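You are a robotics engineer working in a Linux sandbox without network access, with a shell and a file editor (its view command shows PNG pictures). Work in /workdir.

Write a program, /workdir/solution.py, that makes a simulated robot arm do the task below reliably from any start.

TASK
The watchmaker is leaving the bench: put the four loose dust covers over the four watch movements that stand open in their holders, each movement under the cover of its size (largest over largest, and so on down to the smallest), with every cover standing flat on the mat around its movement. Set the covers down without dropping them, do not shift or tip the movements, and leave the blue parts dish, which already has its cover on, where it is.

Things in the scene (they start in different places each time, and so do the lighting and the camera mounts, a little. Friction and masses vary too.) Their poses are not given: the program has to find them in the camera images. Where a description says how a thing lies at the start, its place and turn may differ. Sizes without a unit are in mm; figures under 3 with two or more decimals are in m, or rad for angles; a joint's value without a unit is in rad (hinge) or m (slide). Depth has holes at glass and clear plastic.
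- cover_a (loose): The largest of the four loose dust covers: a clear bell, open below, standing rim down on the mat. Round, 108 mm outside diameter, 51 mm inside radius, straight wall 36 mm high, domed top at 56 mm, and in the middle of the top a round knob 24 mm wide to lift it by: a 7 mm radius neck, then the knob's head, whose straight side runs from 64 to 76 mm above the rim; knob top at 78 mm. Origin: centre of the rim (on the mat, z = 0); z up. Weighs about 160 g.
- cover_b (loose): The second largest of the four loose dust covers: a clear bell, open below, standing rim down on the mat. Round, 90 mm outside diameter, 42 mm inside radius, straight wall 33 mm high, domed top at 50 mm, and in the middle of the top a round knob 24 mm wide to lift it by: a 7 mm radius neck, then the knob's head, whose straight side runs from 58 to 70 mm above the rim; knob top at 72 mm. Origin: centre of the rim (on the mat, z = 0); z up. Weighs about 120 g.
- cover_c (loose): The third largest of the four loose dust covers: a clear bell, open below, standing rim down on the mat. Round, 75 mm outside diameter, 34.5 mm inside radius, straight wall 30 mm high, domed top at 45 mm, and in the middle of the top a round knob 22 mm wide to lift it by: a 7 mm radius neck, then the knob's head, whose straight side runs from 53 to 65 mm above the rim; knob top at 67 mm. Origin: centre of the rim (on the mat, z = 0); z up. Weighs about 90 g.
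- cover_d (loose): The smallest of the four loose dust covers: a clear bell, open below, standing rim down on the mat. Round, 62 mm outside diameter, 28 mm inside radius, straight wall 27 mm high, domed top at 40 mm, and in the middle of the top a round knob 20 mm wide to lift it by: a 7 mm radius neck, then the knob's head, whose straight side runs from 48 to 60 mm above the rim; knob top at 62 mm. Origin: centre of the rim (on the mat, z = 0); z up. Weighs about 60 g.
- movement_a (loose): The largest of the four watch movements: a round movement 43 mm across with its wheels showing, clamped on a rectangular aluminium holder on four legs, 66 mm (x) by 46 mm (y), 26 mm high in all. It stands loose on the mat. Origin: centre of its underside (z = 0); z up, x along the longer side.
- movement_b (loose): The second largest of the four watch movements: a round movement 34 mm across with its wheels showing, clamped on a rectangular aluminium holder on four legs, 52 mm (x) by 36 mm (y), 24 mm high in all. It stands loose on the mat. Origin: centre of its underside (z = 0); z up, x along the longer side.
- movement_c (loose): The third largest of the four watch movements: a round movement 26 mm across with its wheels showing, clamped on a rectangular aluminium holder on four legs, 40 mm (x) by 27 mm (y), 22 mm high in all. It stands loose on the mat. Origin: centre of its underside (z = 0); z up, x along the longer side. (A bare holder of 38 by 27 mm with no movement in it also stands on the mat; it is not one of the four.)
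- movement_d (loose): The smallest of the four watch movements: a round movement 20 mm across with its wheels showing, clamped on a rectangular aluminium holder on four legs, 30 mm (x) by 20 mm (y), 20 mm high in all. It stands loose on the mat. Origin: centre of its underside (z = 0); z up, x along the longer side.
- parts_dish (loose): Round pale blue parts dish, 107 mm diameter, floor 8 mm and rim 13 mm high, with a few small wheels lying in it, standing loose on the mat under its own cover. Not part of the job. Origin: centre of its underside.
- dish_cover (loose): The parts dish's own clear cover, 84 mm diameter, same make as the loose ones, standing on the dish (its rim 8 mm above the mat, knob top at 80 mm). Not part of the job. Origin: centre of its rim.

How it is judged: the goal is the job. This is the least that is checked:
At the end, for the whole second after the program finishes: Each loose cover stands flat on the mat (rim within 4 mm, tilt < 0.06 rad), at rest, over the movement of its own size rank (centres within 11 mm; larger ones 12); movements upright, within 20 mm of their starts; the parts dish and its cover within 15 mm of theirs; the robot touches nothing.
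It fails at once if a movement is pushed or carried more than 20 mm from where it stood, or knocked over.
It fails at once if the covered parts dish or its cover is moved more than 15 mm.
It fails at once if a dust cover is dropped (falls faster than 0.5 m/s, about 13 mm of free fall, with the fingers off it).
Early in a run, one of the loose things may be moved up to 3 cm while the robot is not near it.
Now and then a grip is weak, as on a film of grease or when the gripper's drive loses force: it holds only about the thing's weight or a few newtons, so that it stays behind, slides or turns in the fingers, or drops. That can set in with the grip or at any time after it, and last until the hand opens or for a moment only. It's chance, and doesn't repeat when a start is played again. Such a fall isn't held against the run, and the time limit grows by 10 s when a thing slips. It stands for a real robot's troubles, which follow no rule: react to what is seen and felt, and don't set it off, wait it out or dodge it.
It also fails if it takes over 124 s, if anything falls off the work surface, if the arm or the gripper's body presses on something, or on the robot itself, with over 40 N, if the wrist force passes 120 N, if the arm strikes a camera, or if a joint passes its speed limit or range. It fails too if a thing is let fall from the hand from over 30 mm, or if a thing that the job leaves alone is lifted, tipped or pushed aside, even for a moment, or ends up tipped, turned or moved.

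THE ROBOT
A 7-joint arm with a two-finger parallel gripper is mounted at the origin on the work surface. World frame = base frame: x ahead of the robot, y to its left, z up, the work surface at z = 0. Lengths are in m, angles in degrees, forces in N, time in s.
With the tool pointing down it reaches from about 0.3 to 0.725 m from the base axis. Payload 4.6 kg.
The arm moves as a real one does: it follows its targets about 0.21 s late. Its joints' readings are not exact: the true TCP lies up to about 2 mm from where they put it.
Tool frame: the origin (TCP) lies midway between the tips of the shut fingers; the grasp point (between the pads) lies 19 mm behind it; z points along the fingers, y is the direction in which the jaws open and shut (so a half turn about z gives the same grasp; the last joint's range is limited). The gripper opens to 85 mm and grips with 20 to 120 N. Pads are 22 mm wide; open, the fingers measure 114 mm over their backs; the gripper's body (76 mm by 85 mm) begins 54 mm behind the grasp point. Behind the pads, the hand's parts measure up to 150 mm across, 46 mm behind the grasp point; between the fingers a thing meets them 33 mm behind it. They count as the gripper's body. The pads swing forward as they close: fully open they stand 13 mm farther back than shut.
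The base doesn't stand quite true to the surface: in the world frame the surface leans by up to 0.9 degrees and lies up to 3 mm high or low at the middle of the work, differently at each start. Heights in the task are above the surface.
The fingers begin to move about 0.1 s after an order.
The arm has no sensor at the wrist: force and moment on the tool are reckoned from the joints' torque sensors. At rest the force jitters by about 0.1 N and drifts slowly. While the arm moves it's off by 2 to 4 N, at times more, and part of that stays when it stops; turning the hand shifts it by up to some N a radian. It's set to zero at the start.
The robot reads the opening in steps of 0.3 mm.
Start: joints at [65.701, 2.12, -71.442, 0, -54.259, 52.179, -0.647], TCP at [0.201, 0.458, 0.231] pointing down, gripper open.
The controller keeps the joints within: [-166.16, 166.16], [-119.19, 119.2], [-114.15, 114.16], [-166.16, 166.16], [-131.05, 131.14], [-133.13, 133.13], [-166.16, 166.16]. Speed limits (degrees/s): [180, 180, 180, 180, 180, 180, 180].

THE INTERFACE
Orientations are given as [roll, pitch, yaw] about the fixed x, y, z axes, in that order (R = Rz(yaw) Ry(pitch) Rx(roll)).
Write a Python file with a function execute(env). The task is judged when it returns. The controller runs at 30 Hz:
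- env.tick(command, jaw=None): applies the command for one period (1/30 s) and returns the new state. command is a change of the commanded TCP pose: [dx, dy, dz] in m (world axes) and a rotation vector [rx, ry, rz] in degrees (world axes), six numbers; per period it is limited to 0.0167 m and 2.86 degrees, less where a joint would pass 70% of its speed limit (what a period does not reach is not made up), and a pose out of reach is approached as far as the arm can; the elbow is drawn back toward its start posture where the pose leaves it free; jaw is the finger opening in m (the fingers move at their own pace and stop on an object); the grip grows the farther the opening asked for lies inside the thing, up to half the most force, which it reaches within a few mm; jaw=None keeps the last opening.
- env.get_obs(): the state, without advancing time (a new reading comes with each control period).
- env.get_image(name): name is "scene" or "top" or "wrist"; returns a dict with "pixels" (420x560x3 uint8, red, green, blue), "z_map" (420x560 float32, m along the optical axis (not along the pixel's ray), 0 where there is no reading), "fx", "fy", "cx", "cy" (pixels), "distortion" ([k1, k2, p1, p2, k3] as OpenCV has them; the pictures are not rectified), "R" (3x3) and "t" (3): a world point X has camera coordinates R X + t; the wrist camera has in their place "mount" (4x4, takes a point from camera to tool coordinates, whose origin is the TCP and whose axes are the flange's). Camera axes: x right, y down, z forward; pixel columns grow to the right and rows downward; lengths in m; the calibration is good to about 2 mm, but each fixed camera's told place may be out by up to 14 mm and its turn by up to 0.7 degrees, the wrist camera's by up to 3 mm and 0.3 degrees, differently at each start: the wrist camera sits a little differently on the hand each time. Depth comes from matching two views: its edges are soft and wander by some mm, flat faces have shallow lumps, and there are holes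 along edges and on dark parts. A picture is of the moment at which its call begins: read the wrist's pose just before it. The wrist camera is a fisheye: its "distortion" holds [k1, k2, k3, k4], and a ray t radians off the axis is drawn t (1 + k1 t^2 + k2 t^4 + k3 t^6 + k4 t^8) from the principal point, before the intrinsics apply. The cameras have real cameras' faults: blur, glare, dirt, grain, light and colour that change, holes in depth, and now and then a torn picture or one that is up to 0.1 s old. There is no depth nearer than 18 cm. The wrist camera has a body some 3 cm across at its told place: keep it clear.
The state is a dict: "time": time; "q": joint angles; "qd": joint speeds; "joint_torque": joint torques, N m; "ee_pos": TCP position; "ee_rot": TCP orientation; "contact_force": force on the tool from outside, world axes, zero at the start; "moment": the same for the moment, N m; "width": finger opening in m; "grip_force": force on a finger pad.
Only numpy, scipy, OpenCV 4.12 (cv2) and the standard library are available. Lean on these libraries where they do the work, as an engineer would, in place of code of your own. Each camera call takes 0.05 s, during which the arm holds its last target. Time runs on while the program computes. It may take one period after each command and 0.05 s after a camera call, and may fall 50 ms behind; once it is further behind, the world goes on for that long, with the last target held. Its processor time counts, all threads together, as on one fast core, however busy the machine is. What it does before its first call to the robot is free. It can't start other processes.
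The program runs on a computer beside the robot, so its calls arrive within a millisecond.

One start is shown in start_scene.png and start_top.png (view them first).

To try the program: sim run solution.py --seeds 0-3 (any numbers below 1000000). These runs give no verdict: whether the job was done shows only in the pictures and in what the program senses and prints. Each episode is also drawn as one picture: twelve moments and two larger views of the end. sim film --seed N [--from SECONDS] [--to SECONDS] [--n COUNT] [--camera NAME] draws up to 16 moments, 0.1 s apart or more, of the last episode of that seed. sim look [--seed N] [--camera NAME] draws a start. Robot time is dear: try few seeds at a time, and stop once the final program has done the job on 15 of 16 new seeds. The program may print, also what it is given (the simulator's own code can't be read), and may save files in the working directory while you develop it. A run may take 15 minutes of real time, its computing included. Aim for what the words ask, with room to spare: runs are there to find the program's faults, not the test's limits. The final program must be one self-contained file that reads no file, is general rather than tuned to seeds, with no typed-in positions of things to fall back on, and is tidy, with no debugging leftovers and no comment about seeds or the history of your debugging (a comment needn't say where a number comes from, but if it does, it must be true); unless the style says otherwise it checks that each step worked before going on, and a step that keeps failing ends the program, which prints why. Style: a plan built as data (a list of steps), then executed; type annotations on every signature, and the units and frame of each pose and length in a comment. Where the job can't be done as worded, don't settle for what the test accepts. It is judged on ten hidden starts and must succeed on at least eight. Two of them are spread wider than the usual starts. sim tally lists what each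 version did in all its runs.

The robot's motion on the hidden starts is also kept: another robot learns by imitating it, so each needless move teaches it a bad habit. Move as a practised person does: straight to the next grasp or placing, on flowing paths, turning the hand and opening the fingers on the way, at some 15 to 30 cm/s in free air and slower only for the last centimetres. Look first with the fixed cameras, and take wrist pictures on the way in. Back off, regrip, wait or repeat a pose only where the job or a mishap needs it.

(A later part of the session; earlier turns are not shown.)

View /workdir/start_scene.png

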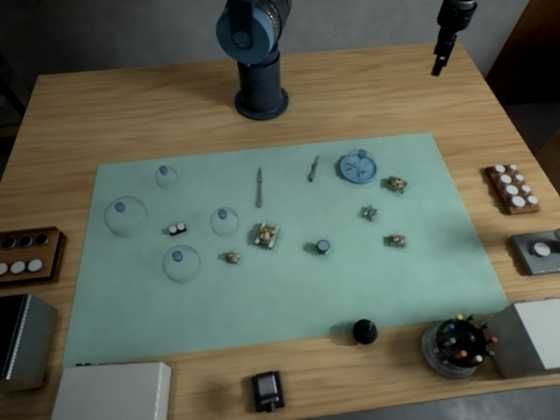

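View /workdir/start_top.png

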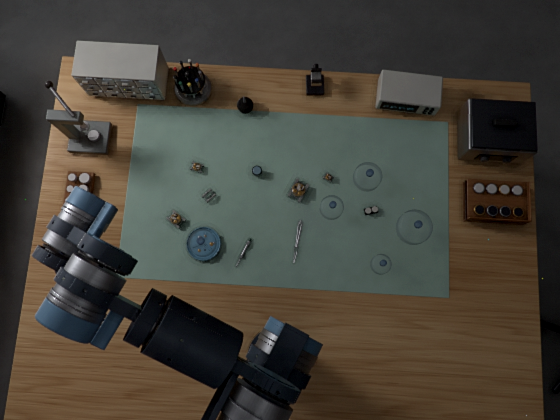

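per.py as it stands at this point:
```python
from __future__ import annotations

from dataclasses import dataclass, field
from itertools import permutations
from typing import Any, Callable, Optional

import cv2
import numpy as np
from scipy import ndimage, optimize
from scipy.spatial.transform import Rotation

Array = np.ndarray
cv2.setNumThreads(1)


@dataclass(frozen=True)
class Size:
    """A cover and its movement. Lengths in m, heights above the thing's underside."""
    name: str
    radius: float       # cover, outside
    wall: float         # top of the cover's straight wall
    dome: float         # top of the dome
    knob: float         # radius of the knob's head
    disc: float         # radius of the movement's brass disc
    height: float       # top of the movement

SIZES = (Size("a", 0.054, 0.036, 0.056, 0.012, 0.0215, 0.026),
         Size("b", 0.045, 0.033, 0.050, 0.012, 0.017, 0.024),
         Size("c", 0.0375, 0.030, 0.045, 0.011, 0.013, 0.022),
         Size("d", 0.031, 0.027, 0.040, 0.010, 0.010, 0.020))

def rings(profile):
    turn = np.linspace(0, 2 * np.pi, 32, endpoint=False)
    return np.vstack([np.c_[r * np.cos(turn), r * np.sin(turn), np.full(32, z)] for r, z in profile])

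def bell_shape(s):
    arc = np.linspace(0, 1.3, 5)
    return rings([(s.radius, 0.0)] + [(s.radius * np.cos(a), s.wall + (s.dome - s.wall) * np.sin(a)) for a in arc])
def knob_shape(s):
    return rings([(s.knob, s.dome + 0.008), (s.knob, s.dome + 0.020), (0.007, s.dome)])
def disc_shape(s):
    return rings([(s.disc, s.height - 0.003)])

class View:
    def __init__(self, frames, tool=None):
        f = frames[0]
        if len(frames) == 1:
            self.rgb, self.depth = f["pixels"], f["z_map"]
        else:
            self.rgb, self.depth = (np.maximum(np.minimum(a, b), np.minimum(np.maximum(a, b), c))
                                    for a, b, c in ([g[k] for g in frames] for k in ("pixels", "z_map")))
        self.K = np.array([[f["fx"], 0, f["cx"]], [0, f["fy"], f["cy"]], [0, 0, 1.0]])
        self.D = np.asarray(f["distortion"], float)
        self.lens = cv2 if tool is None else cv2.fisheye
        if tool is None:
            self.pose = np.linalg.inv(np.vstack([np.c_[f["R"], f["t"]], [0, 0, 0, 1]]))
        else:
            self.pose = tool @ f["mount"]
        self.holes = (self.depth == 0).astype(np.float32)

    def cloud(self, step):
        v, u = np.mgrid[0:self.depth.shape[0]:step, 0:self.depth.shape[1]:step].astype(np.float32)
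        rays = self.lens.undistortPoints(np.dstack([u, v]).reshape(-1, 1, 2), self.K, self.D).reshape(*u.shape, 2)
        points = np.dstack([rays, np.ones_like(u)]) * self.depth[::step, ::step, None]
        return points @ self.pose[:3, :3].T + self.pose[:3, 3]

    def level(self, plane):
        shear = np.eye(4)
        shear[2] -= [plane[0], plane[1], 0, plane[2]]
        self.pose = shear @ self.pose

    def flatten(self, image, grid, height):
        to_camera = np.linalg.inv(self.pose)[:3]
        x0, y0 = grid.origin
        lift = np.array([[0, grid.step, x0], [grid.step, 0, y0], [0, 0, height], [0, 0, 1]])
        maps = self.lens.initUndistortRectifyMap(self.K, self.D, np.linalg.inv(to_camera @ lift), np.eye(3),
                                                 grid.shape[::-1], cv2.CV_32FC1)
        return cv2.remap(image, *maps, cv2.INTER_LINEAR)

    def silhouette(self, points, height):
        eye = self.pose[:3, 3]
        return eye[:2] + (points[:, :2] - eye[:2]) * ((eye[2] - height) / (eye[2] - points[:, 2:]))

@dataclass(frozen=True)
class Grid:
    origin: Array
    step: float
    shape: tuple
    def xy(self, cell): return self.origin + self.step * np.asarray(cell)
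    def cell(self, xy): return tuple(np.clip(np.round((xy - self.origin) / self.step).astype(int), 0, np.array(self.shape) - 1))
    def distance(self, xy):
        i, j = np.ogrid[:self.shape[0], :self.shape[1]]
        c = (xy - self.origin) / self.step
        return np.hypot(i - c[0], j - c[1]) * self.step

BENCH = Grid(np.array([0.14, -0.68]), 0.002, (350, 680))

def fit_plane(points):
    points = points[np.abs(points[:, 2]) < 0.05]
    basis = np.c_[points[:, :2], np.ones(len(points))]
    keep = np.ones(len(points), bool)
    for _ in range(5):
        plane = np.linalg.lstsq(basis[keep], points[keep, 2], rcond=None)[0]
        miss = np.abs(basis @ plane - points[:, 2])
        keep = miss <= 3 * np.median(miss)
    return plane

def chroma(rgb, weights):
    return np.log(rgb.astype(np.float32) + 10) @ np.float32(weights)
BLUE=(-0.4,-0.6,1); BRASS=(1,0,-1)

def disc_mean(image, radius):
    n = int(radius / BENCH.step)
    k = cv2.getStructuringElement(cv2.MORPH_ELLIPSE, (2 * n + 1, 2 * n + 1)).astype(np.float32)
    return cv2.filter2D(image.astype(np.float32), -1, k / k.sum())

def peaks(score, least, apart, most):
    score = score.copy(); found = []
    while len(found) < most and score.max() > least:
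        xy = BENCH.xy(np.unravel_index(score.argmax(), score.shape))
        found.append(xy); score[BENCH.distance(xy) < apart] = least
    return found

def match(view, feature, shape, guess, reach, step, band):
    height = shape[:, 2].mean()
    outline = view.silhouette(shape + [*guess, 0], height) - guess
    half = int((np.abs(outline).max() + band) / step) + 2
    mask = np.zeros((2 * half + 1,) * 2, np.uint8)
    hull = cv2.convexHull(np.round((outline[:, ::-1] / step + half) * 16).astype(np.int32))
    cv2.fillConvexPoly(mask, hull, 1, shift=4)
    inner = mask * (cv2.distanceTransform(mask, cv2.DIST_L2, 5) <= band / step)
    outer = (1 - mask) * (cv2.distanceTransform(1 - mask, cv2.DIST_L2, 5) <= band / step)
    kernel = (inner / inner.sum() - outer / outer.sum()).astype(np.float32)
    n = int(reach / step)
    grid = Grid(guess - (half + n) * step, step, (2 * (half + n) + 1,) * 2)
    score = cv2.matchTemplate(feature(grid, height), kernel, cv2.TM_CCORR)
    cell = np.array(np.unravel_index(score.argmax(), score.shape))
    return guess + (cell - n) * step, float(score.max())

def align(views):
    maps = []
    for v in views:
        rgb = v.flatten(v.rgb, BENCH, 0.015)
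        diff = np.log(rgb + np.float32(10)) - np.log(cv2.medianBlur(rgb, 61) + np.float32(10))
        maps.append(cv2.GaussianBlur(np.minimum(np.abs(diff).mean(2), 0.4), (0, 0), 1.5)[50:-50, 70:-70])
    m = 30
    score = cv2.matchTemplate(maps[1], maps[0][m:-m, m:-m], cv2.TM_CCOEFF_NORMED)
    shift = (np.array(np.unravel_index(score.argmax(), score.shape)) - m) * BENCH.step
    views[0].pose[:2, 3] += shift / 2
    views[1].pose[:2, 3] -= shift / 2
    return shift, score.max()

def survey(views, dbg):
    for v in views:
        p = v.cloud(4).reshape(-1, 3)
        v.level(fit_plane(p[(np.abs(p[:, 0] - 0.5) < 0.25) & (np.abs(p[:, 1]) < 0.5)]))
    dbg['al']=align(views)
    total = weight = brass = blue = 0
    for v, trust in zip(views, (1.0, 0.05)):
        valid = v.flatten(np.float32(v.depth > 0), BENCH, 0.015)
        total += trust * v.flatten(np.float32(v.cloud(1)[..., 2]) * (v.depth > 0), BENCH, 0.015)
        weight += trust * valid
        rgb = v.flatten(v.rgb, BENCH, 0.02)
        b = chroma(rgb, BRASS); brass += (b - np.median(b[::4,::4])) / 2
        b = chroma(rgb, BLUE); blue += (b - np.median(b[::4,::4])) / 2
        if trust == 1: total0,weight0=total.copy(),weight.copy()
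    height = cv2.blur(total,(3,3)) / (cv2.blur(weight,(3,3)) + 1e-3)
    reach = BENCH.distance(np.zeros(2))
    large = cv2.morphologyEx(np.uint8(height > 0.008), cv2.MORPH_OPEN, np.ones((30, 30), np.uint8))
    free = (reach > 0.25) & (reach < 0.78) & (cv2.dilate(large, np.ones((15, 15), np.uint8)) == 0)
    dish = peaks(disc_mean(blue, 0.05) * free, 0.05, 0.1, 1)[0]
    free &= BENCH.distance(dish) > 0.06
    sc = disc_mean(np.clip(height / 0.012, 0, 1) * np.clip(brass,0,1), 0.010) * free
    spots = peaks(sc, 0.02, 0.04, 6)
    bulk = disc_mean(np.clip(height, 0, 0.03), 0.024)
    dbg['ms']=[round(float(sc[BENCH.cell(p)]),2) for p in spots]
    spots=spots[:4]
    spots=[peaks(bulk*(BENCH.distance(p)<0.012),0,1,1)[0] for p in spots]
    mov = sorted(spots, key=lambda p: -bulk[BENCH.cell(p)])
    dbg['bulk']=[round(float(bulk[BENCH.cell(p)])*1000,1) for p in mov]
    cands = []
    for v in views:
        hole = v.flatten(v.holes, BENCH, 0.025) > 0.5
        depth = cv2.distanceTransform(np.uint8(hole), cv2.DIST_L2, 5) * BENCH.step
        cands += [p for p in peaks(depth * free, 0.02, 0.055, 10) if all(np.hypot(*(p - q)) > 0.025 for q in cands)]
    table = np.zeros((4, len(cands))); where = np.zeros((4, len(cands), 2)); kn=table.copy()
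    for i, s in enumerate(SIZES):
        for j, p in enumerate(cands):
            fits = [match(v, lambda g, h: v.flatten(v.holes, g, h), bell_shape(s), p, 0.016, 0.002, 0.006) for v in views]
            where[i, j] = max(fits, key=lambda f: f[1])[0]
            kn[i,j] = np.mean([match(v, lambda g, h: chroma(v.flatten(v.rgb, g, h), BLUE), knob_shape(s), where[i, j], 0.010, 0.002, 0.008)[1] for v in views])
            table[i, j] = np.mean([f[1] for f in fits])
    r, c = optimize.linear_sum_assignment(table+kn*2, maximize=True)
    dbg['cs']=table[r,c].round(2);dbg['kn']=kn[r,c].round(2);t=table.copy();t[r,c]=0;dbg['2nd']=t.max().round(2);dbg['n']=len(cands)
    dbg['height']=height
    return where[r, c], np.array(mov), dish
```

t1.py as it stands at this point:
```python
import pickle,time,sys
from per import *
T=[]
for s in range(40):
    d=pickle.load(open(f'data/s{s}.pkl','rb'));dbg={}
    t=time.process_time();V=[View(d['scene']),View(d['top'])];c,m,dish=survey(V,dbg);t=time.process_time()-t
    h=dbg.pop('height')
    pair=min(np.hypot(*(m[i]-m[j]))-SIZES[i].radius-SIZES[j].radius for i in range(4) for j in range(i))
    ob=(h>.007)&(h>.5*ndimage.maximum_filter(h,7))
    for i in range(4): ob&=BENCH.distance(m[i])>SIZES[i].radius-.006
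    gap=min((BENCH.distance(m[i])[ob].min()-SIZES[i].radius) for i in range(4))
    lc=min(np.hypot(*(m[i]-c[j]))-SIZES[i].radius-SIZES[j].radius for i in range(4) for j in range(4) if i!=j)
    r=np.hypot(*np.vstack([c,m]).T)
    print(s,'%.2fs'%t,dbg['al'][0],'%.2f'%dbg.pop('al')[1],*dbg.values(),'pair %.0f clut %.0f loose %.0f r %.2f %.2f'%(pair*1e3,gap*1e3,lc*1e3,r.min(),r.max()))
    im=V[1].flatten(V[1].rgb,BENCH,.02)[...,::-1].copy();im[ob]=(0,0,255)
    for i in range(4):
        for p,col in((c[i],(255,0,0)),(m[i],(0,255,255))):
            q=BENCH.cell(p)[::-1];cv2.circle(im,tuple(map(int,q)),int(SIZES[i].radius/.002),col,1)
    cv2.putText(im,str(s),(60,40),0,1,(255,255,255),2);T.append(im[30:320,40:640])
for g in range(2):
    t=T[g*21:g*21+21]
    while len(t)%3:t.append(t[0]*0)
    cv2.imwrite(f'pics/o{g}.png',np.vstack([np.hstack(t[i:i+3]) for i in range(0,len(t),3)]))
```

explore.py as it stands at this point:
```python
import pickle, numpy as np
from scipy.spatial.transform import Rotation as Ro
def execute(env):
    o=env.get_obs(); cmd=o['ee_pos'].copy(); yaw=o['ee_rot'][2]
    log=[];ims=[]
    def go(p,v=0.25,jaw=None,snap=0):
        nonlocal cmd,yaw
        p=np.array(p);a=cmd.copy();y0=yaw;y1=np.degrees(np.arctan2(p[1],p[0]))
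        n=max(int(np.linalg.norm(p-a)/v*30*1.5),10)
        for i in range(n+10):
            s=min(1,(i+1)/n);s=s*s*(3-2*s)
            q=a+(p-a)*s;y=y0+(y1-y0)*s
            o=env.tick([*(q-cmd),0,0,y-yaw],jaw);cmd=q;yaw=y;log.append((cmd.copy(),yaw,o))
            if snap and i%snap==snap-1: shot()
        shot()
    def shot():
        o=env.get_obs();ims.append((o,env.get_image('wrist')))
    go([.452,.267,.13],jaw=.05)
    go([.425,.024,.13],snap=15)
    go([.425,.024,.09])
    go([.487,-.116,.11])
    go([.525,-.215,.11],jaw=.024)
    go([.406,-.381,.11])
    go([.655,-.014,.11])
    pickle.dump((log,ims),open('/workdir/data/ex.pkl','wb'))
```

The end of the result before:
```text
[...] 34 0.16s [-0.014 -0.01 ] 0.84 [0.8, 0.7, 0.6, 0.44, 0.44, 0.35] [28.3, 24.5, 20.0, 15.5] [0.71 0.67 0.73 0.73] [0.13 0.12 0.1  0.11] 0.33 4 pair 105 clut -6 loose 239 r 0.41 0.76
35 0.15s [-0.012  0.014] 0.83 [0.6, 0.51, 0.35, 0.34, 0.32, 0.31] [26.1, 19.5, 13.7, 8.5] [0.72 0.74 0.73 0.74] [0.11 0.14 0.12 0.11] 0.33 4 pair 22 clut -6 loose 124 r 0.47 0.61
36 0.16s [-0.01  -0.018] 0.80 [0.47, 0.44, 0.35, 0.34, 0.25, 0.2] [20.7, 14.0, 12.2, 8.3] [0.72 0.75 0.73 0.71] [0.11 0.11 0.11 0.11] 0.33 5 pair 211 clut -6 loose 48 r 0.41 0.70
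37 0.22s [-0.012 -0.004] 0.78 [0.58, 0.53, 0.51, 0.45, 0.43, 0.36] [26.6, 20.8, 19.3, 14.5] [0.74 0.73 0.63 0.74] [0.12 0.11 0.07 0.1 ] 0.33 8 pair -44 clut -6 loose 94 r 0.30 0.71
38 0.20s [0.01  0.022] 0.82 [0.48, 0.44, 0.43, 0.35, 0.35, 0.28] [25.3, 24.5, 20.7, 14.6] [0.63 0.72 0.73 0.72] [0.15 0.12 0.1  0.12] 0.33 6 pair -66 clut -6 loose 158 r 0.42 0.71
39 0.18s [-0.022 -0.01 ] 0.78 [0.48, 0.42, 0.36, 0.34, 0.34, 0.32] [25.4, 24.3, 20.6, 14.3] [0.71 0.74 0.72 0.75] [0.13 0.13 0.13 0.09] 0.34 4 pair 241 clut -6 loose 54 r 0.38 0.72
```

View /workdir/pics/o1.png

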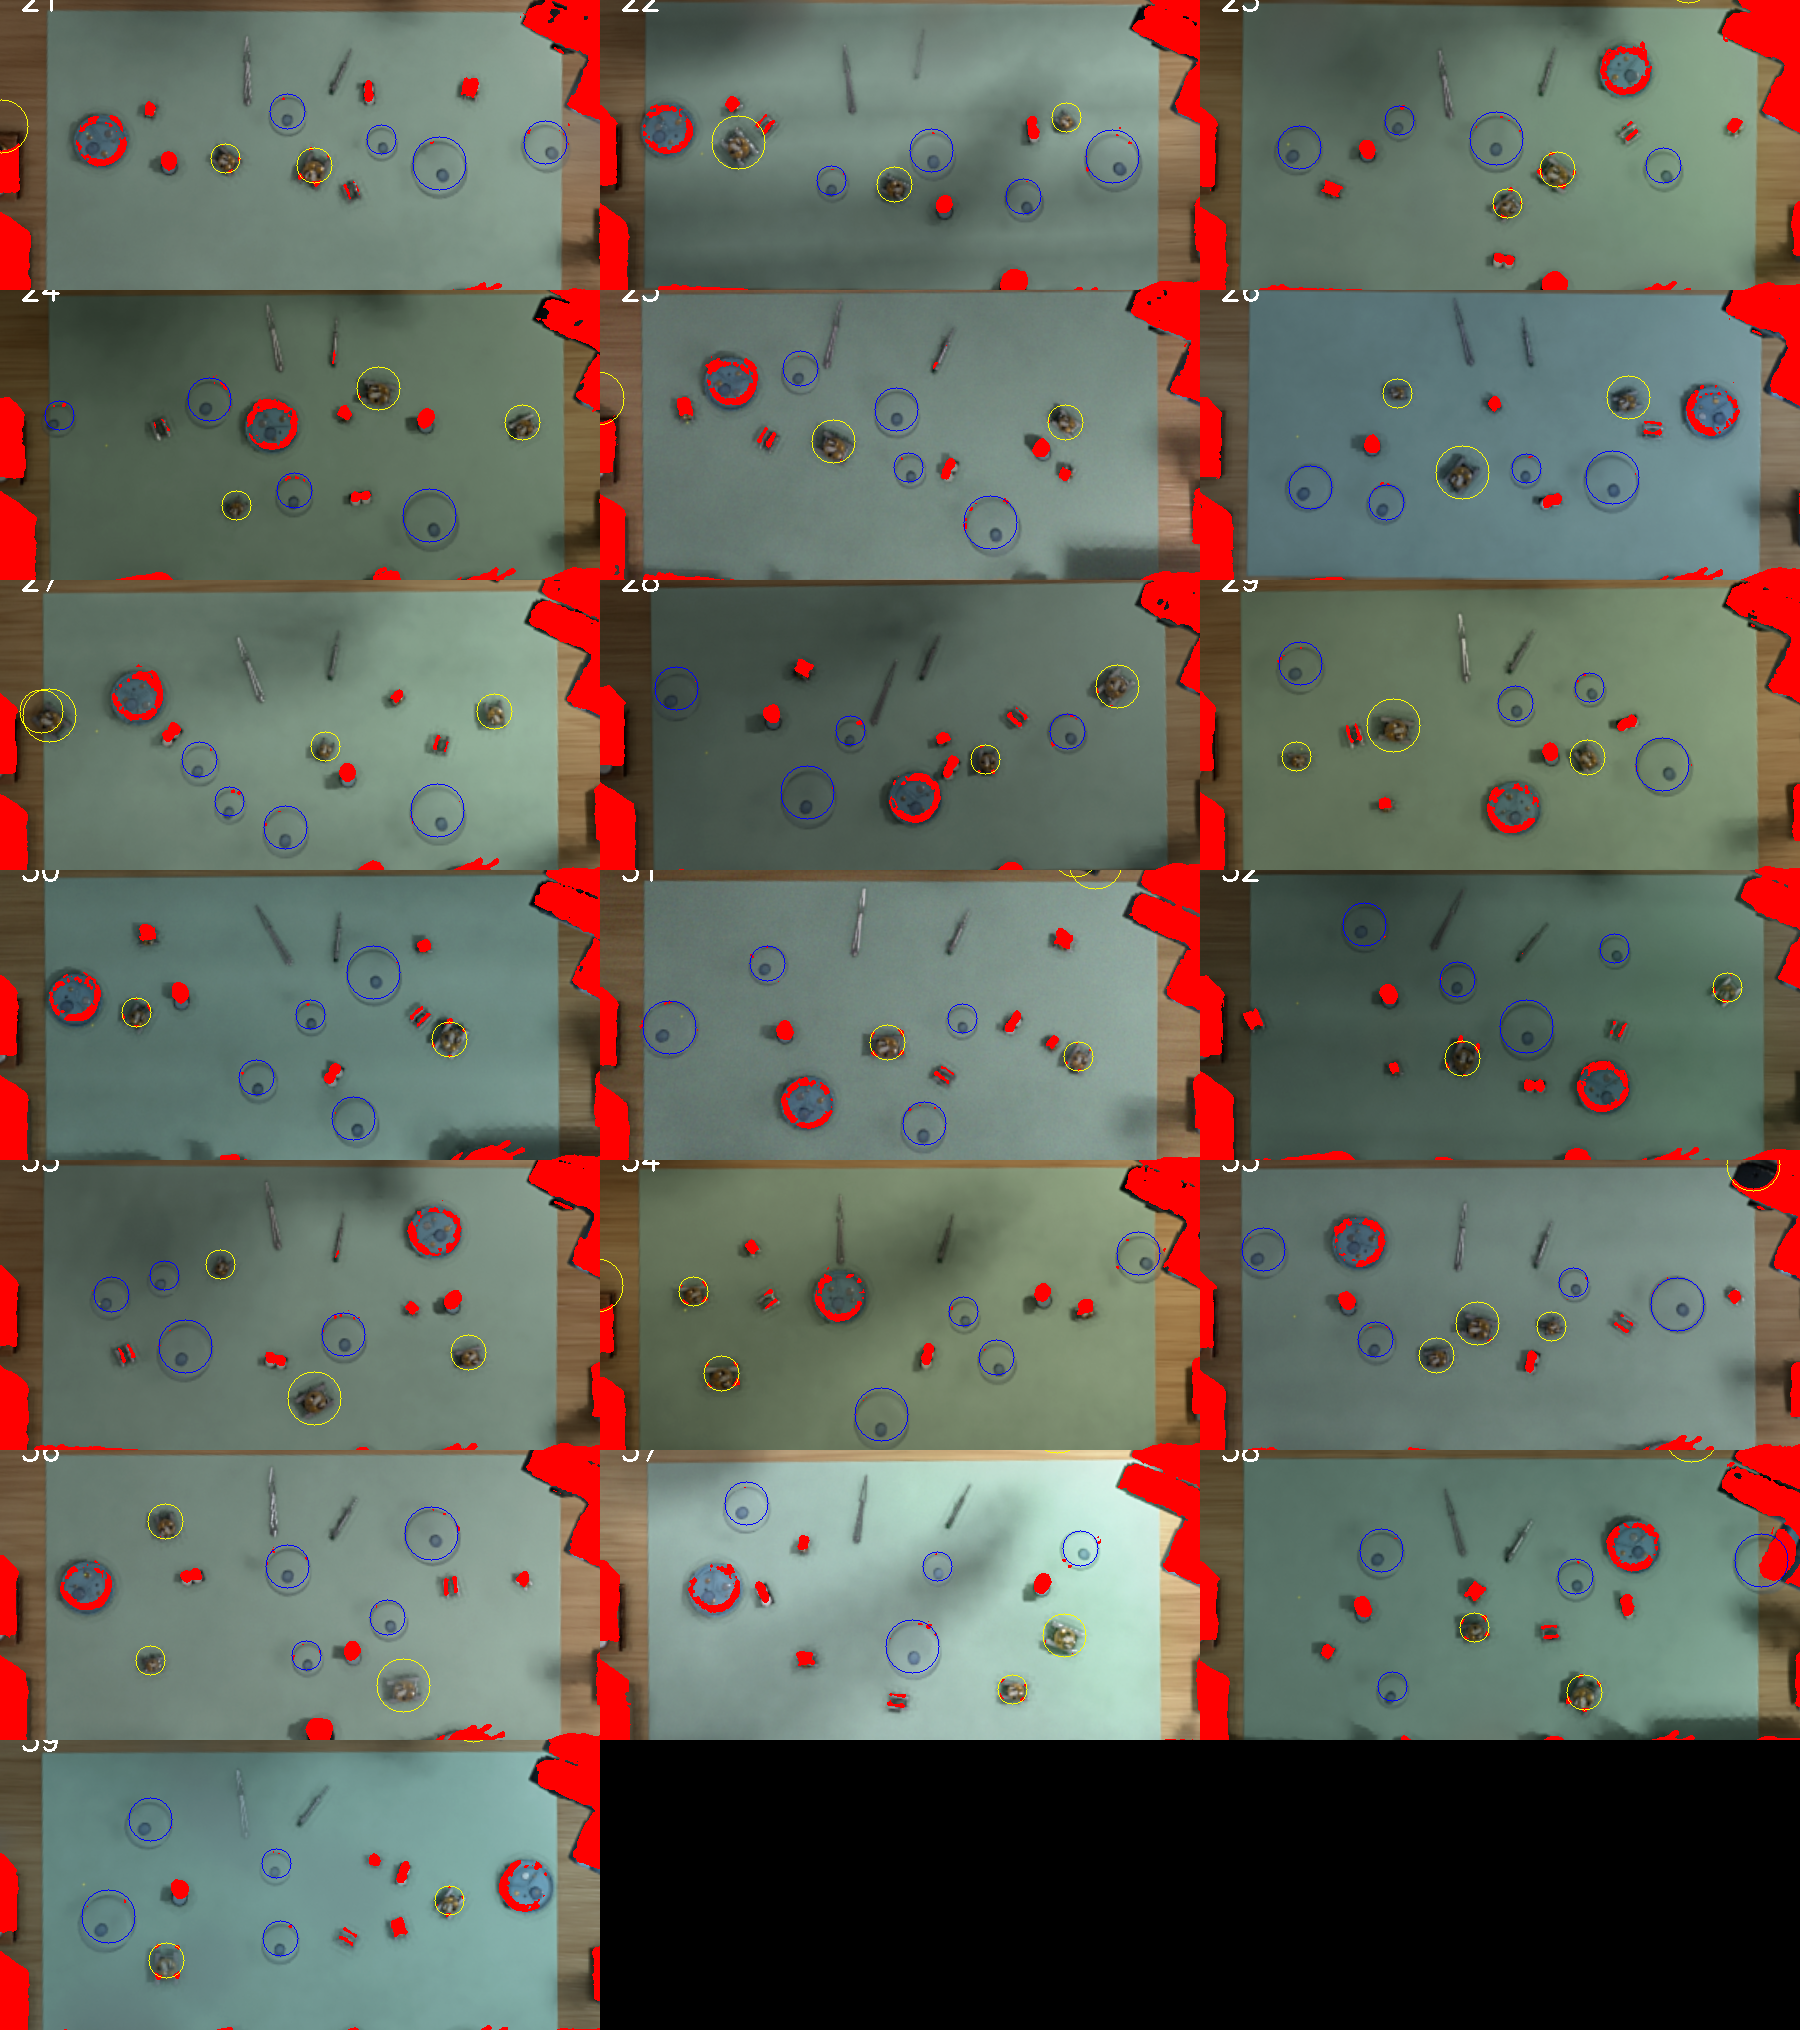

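```bash
cd /workdir; python3 - <<'E'
s=open('per.py').read()
a=s.index("    total = weight = brass");b=s.index("    dish = peaks")
s=s[:a]+'''    total = weight = colour = sight = 0
    for v, trust in zip(views, (1.0, 0.05)):
        z = np.float32(v.cloud(1)[..., 2]) * (1 - v.holes)
        clear = v.flatten(np.float32(cv2.dilate(z, np.ones((9, 9))) < 0.12), BENCH, 0.015)
        total += trust * clear * v.flatten(z, BENCH, 0.015)
        weight += trust * clear * v.flatten(1 - v.holes, BENCH, 0.015)
        tint = chroma(v.flatten(v.rgb, BENCH, 0.02), np.transpose([BRASS, BLUE]))
        colour += clear[..., None] * (tint - np.median(tint[60:300:4, 100:580:4], axis=(0, 1)))
        sight += clear
    height = cv2.blur(total,(3,3)) / (cv2.blur(weight,(3,3)) + 2e-3)
    brass, blue = np.moveaxis(colour, 2, 0) / (sight + 1e-3)
    reach = BENCH.distance(np.zeros(2))
    free = (reach > 0.22) & (reach < 0.81)
    free[:20] = free[:, :35] = free[:, -35:] = False
    labels, _ = ndimage.label((height > 0.008) | ~free)
    free = ~ndimage.binary_dilation(np.isin(labels, np.unique(labels[~free])), iterations=6)
'''+s[b:]
s=s.replace("sc = disc_mean(np.clip(height / 0.012, 0, 1) * np.clip(brass,0,1), 0.010) * free","sc = disc_mean(np.clip((height-0.004) / 0.008, 0, 1) * np.clip(brass,-1,1), 0.008) * free")
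s=s.replace("peaks(sc, 0.02, 0.04, 6)","peaks(sc, 0.02, 0.045, 6)")
s=s.replace("    dbg['cs']=table[r,c].round(2);dbg['kn']=kn[r,c].round(2);t=table.copy();t[r,c]=0;dbg['2nd']=t.max().round(2);dbg['n']=len(cands)\n","    dbg['cs']=table[r,c].min().round(2)\n")
open('per.py','w').write(s)
E
sed -i "s/dbg\['al'\]\[0\],//" t1.py; OMP_NUM_THREADS=1 OPENBLAS_NUM_THREADS=1 python3 t1.py
```

```text
0 0.22s 0.83 [0.63, 0.39, 0.36, 0.33, 0.09] [20.3, 13.8, 8.5, 4.4] 0.7 pair 52 clut 33 loose 84 r 0.43 0.68
1 0.20s 0.85 [0.62, 0.61, 0.43, 0.32, 0.1, 0.04] [19.1, 12.7, 8.1, 6.1] 0.7 pair 120 clut 6 loose 77 r 0.45 0.71
2 0.21s 0.85 [0.7, 0.52, 0.49, 0.37, 0.1] [19.2, 13.3, 7.6, 4.8] 0.7 pair 118 clut 23 loose 27 r 0.43 0.68
3 0.21s 0.88 [0.53, 0.39, 0.26, 0.2, 0.07, 0.03] [21.0, 13.7, 8.7, 4.2] 0.69 pair 83 clut -6 loose 97 r 0.43 0.70
4 0.19s 0.80 [0.7, 0.48, 0.48, 0.21, 0.1, 0.06] [17.3, 13.5, 9.1, 3.9] 0.71 pair 109 clut 47 loose 52 r 0.42 0.69
5 0.22s 0.80 [0.66, 0.4, 0.39, 0.28, 0.1, 0.05] [18.8, 12.8, 8.0, 3.9] 0.69 pair 43 clut 23 loose 31 r 0.47 0.65
6 0.19s 0.82 [0.58, 0.48, 0.46, 0.31, 0.09] [20.1, 12.3, 8.5, 5.9] 0.73 pair 136 clut 16 loose 35 r 0.42 0.69
7 0.18s 0.81 [0.6, 0.53, 0.41, 0.31, 0.09] [21.5, 14.7, 8.7, 4.2] 0.71 pair 108 clut 9 loose 19 r 0.45 0.67
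8 0.17s 0.83 [0.6, 0.57, 0.35, 0.3, 0.11, 0.05] [17.9, 15.9, 8.6, 4.4] 0.74 pair 67 clut 19 loose 52 r 0.44 0.71
9 0.23s 0.82 [0.57, 0.46, 0.37, 0.25, 0.09] [18.9, 12.5, 8.0, 5.1] 0.53 pair 102 clut 81 loose 150 r 0.44 0.71
10 0.17s 0.85 [0.68, 0.51, 0.46, 0.29, 0.08, 0.06] [19.9, 14.4, 8.3, 3.8] 0.69 pair 56 clut 22 loose 55 r 0.44 0.68
11 0.22s 0.78 [0.55, 0.44, 0.42, 0.29, 0.09] [20.2, 13.7, 8.4, 4.0] 0.59 pair 9 clut 28 loose 62 r 0.42 0.65
12 0.19s 0.84 [0.61, 0.56, 0.42, 0.27, 0.09, 0.03] [18.9, 14.7, 7.3, 5.3] 0.73 pair -2 clut 1 loose 42 r 0.44 0.70
13 0.19s 0.81 [0.51, 0.47, 0.43, 0.22, 0.08] [20.1, 14.6, 8.3, 5.1] 0.72 pair 213 clut 31 loose 22 r 0.44 0.68
14 0.20s 0.83 [0.65, 0.47, 0.47, 0.3, 0.08] [19.2, 13.0, 8.9, 4.0] 0.67 pair 35 clut 10 loose 31 r 0.44 0.66
15 0.20s 0.78 [0.63, 0.54, 0.43, 0.25, 0.09] [18.8, 14.0, 8.3, 4.9] 0.71 pair 106 clut 16 loose 33 r 0.41 0.71
16 0.19s 0.83 [0.6, 0.56, 0.43, 0.28, 0.07, 0.02] [20.3, 13.5, 9.0, 5.2] 0.71 pair -8 clut 57 loose 112 r 0.43 0.68
17 0.20s 0.81 [0.64, 0.56, 0.29, 0.21, 0.09, 0.02] [20.1, 14.3, 8.5, 4.8] 0.73 pair 144 clut 10 loose 46 r 0.43 0.69
18 0.21s 0.83 [0.51, 0.48, 0.43, 0.36, 0.09, 0.07] [17.2, 15.0, 8.5, 5.8] 0.57 pair 110 clut 37 loose 50 r 0.50 0.70
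19 0.20s 0.81 [0.55, 0.45, 0.44, 0.35, 0.08, 0.03] [17.9, 13.9, 9.3, 4.7] 0.7 pair 100 clut 39 loose 50 r 0.47 0.66
20 0.19s 0.77 [0.7, 0.49, 0.42, 0.36, 0.07, 0.05] [19.2, 14.3, 8.6, 5.7] 0.6 pair 163 clut 25 loose 43 r 0.42 0.70
21 0.19s 0.85 [0.61, 0.52, 0.42, 0.39, 0.07, 0.03] [19.3, 13.5, 9.4, 4.8] 0.73 pair 80 clut 16 loose 29 r 0.42 0.69
22 0.20s 0.77 [0.64, 0.62, 0.31, 0.3, 0.08] [19.2, 13.5, 7.8, 5.5] 0.72 pair -3 clut -6 loose 29 r 0.50 0.66
23 0.19s 0.80 [0.65, 0.54, 0.45, 0.26, 0.19, 0.12] [19.6, 13.5, 8.3, 6.1] 0.73 pair 22 clut 54 loose 23 r 0.48 0.67
24 0.19s 0.84 [0.68, 0.54, 0.49, 0.3, 0.09] [19.4, 13.3, 8.3, 5.7] 0.71 pair 2 clut 42 loose 115 r 0.43 0.70
25 0.16s 0.80 [0.65, 0.51, 0.37, 0.31, 0.08] [19.1, 13.8, 8.9, 4.6] 0.71 pair 28 clut 9 loose 42 r 0.41 0.69
26 0.19s 0.79 [0.65, 0.51, 0.45, 0.33, 0.11, 0.02] [20.8, 14.0, 8.0, 5.3] 0.72 pair 72 clut 13 loose 43 r 0.42 0.71
27 0.20s 0.85 [0.63, 0.49, 0.35, 0.29, 0.23, 0.1] [19.3, 13.0, 8.6, 4.2] 0.73 pair 104 clut 12 loose 98 r 0.46 0.71
28 0.19s 0.82 [0.5, 0.46, 0.38, 0.31, 0.12, 0.04] [18.2, 12.8, 7.8, 5.3] 0.69 pair 28 clut 11 loose 40 r 0.42 0.65
29 0.19s 0.81 [0.6, 0.4, 0.4, 0.3, 0.09, 0.03] [19.4, 13.7, 9.0, 4.4] 0.72 pair 70 clut 15 loose 52 r 0.45 0.69
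30 0.19s 0.82 [0.52, 0.44, 0.38, 0.28, 0.08, 0.05] [18.4, 14.1, 8.5, 5.5] 0.72 pair 77 clut 8 loose 26 r 0.43 0.70
31 0.19s 0.86 [0.67, 0.4, 0.36, 0.24, 0.08, 0.06] [20.6, 12.5, 9.4, 4.3] 0.72 pair -19 clut 51 loose 72 r 0.47 0.71
32 0.16s 0.79 [0.53, 0.39, 0.34, 0.3, 0.11, 0.08] [17.1, 14.2, 8.9, 3.2] 0.71 pair 59 clut -6 loose 69 r 0.41 0.70
33 0.19s 0.82 [0.62, 0.53, 0.38, 0.34, 0.1, 0.04] [19.3, 13.3, 8.7, 4.5] 0.71 pair 64 clut 32 loose 41 r 0.44 0.67
34 0.19s 0.84 [0.77, 0.66, 0.38, 0.37, 0.11, 0.03] [19.9, 15.5, 8.5, 5.0] 0.67 pair 62 clut 39 loose 70 r 0.49 0.72
35 0.19s 0.83 [0.67, 0.58, 0.39, 0.24, 0.09] [19.4, 13.7, 8.5, 4.5] 0.72 pair 7 clut 24 loose 30 r 0.47 0.66
36 0.20s 0.80 [0.5, 0.49, 0.39, 0.22, 0.17, 0.07] [20.7, 12.2, 8.3, 5.2] 0.71 pair 197 clut 54 loose 48 r 0.43 0.70
37 0.23s 0.78 [0.61, 0.51, 0.5, 0.31, 0.08] [20.5, 14.4, 8.1, 5.8] 0.63 pair 48 clut 41 loose 58 r 0.43 0.71
38 0.20s 0.82 [0.54, 0.49, 0.37, 0.37, 0.12] [20.7, 14.6, 9.0, 4.8] 0.62 pair -10 clut 47 loose 123 r 0.47 0.71
39 0.17s 0.78 [0.53, 0.46, 0.37, 0.21, 0.09] [20.4, 14.3, 8.1, 4.4] 0.71 pair 31 clut 26 loose 141 r 0.45 0.70
```

```bash
cd /workdir; sed -i 's/^BLUE=.*/BLUE=(-0.5,-0.5,1); BRASS=(.5,.5,-1)/' per.py; OMP_NUM_THREADS=1 OPENBLAS_NUM_THREADS=1 python3 t1.py | cut -d']' -f1 | paste - - 
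cat > t2.py <<'E'
import pickle,time
from per import *
log,ims=pickle.load(open('data/ex.pkl','rb'))
d=pickle.load(open('data/s11.pkl','rb'));C,M,dish=survey([View(d['scene']),View(d['top'])],{})
print(C,M)
T=[]
for o,im in ims:
    t=time.process_time()
    tool=np.eye(4);tool[:3,:3]=Rotation.from_euler('xyz',o['ee_rot'],degrees=True).as_matrix();tool[:3,3]=o['ee_pos']
    v=View([im],tool);P=v.cloud(8).reshape(-1,3);pl=fit_plane(P);v.level(pl)
    print('pos',o['ee_pos'].round(3),'plane',pl.round(4),'z here %.4f'%(pl@[*o['ee_pos'][:2],1]),'%.1fms'%((time.process_time()-t)*1e3))
    z=v.cloud(1)[...,2];c=cv2.applyColorMap(np.clip((z+.005)/.035*255,0,255).astype(np.uint8),2);c[v.depth==0]=0;T.append(c)
    for i in range(4):
        if np.hypot(*(M[i]-o['ee_pos'][:2]))<.16:
            t=time.process_time()
            r=[match(v,lambda g,h:chroma(v.flatten(v.rgb,g,h),BRASS),disc_shape(s),M[i],.03,.0005,.003) for s in SIZES]
            print('   mov',i,r[i][0].round(4),np.round([q[1] for q in r],2),'%.1fms'%((time.process_time()-t)*1e3))
        if np.hypot(*(C[i]-o['ee_pos'][:2]))<.16:
            r=[match(v,lambda g,h:v.flatten(v.holes,g,h),bell_shape(s),C[i],.03,.001,.004) for s in SIZES]
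            k=match(v,lambda g,h:chroma(v.flatten(v.rgb,g,h),BLUE),knob_shape(SIZES[i]),r[i][0],.01,.0005,.003)
            print('   cov',i,r[i][0].round(4),np.round([q[1] for q in r],2),k[0].round(4),round(k[1],2))
cv2.imwrite('pics/w.png',np.vstack([np.hstack(T[i:i+3]) for i in (2,5)]))
E
OMP_NUM_THREADS=1 OPENBLAS_NUM_THREADS=1 python3 t2.py
```

View /workdir/pics/w.png

```text
0 0.21s 0.83 [0.46, 0.27, 0.24, 0.22	1 0.21s 0.85 [0.46, 0.45, 0.31, 0.21, 0.06, 0.02
2 0.19s 0.85 [0.54, 0.38, 0.37, 0.28, 0.03	3 0.18s 0.88 [0.36, 0.28, 0.21, 0.18, 0.06, 0.05
4 0.16s 0.80 [0.52, 0.37, 0.33, 0.16	5 0.21s 0.80 [0.49, 0.27, 0.26, 0.18, 0.02
6 0.18s 0.82 [0.42, 0.33, 0.32, 0.21, 0.02	7 0.18s 0.81 [0.44, 0.39, 0.27, 0.2, 0.02
8 0.18s 0.83 [0.44, 0.42, 0.24, 0.21, 0.06, 0.02	9 0.25s 0.82 [0.41, 0.32, 0.25, 0.16, 0.03
10 0.18s 0.85 [0.5, 0.36, 0.33, 0.19, 0.04	11 0.22s 0.78 [0.39, 0.31, 0.29, 0.2, 0.04
12 0.18s 0.84 [0.44, 0.39, 0.29, 0.18, 0.02	13 0.18s 0.81 [0.37, 0.33, 0.3, 0.14
14 0.19s 0.83 [0.48, 0.34, 0.33, 0.2	15 0.20s 0.78 [0.46, 0.39, 0.29, 0.17, 0.02
16 0.18s 0.83 [0.44, 0.4, 0.31, 0.19	17 0.18s 0.81 [0.47, 0.4, 0.18, 0.13, 0.04
18 0.23s 0.83 [0.39, 0.35, 0.3, 0.26, 0.04, 0.03	19 0.20s 0.81 [0.4, 0.31, 0.31, 0.24
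20 0.20s 0.77 [0.51, 0.35, 0.31, 0.25, 0.03	21 0.19s 0.85 [0.44, 0.37, 0.3, 0.27
22 0.20s 0.77 [0.48, 0.45, 0.21, 0.2	23 0.19s 0.80 [0.5, 0.41, 0.32, 0.2, 0.12, 0.05
24 0.17s 0.84 [0.5, 0.38, 0.35, 0.2, 0.02	25 0.17s 0.80 [0.47, 0.37, 0.24, 0.21, 0.03
26 0.17s 0.79 [0.48, 0.36, 0.31, 0.22, 0.03	27 0.17s 0.85 [0.47, 0.37, 0.24, 0.21, 0.17, 0.03
28 0.16s 0.82 [0.35, 0.32, 0.27, 0.21, 0.04	29 0.17s 0.81 [0.43, 0.28, 0.27, 0.2, 0.03
30 0.19s 0.82 [0.38, 0.31, 0.26, 0.19	31 0.19s 0.86 [0.49, 0.26, 0.24, 0.15, 0.04
32 0.20s 0.79 [0.37, 0.3, 0.22, 0.19, 0.03	33 0.19s 0.82 [0.46, 0.37, 0.26, 0.22, 0.03
34 0.19s 0.84 [0.59, 0.49, 0.26, 0.25, 0.04	35 0.18s 0.83 [0.51, 0.42, 0.27, 0.15
36 0.17s 0.80 [0.36, 0.34, 0.27, 0.14, 0.09, 0.05	37 0.22s 0.78 [0.48, 0.37, 0.36, 0.21
38 0.21s 0.82 [0.39, 0.35, 0.26, 0.25, 0.06	39 0.19s 0.78 [0.38, 0.32, 0.25, 0.14, 0.02
[[ 0.568  0.308]
 [ 0.424  0.018]
 [ 0.338  0.242]
 [ 0.368 -0.192]] [[ 0.52  -0.222]
 [ 0.486 -0.12 ]
 [ 0.408 -0.382]
 [ 0.65  -0.016]]
pos [0.451 0.268 0.13 ] plane [ 0.0102 -0.0088 -0.0085] z here -0.0063 1.6ms
   cov 0 [0.589 0.308] [0.45 0.27 0.22 0.28] [0.5905 0.309 ] 0.07
   cov 2 [0.356 0.244] [0.11 0.13 0.17 0.19] [0.3585 0.247 ] 0.15
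pos [0.449 0.237 0.13 ] plane [ 0.0101 -0.0089 -0.0086] z here -0.0061 1.4ms
   cov 0 [0.589 0.308] [0.34 0.26 0.21 0.2 ] [0.579  0.3155] 0.0
   cov 2 [0.355 0.245] [0.13 0.19 0.26 0.23] [0.3585 0.2475] 0.09
pos [0.438 0.128 0.13 ] plane [ 0.0094 -0.0095 -0.0087] z here -0.0058 1.4ms
   cov 1 [0.441 0.02 ] [0.22 0.76 0.31 0.27] [0.4415 0.0215] 0.14
   cov 2 [0.355 0.246] [0.18 0.24 0.52 0.31] [0.358  0.2465] 0.13
pos [0.427 0.036 0.13 ] plane [ 0.0084 -0.0101 -0.0086] z here -0.0054 1.4ms
   cov 1 [0.44 0.02] [0.19 0.75 0.31 0.26] [0.441 0.021] 0.12
pos [0.425 0.025 0.13 ] plane [ 0.0084 -0.0104 -0.0087] z here -0.0054 1.3ms
   mov 1 [ 0.503  -0.1165] [0.1  0.22 0.12 0.18] 5.9ms
   cov 1 [0.44 0.02] [0.19 0.77 0.31 0.26] [0.441 0.021] 0.15
pos [0.425 0.024 0.092] plane [ 0.0084 -0.0101 -0.0087] z here -0.0053 1.4ms
   mov 1 [ 0.503  -0.1155] [0.1  0.24 0.12 0.19] 5.2ms
   cov 1 [0.44  0.021] [0.19 0.64 0.31 0.27] [0.441 0.021] 0.16
pos [ 0.486 -0.115  0.11 ] plane [ 0.0065 -0.0107 -0.0086] z here -0.0042 1.4ms
   mov 0 [ 0.538 -0.216] [0.27 0.14 0.18 0.21] 5.3ms
   mov 1 [ 0.504 -0.117] [0.1  0.24 0.13 0.2 ] 4.7ms
   cov 1 [0.439 0.022] [0.25 0.32 0.23 0.23] [0.4425 0.017 ] 0.02
   cov 3 [ 0.382 -0.189] [0.16 0.18 0.23 0.39] [ 0.372 -0.199] 0.02
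pos [ 0.524 -0.213  0.11 ] plane [ 0.0058 -0.011  -0.0087] z here -0.0034 1.4ms
   mov 0 [ 0.538 -0.217] [0.24 0.13 0.14 0.21] 5.2ms
   mov 1 [ 0.5045 -0.1185] [0.08 0.22 0.11 0.18] 4.6ms
   cov 3 [ 0.366 -0.162] [0.16 0.13 0.09 0.09] [ 0.3725 -0.158 ] 0.01
pos [ 0.407 -0.38   0.11 ] plane [ 0.0046 -0.009  -0.0085] z here -0.0033 1.4ms
   mov 2 [ 0.4195 -0.382 ] [0.06 0.09 0.25 0.15] 5.1ms
pos [ 0.655 -0.014  0.11 ] plane [ 0.0067 -0.0103 -0.0081] z here -0.0035 1.4ms
   mov 3 [ 0.6715 -0.017 ] [0.05 0.06 0.1  0.22] 5.1ms
```

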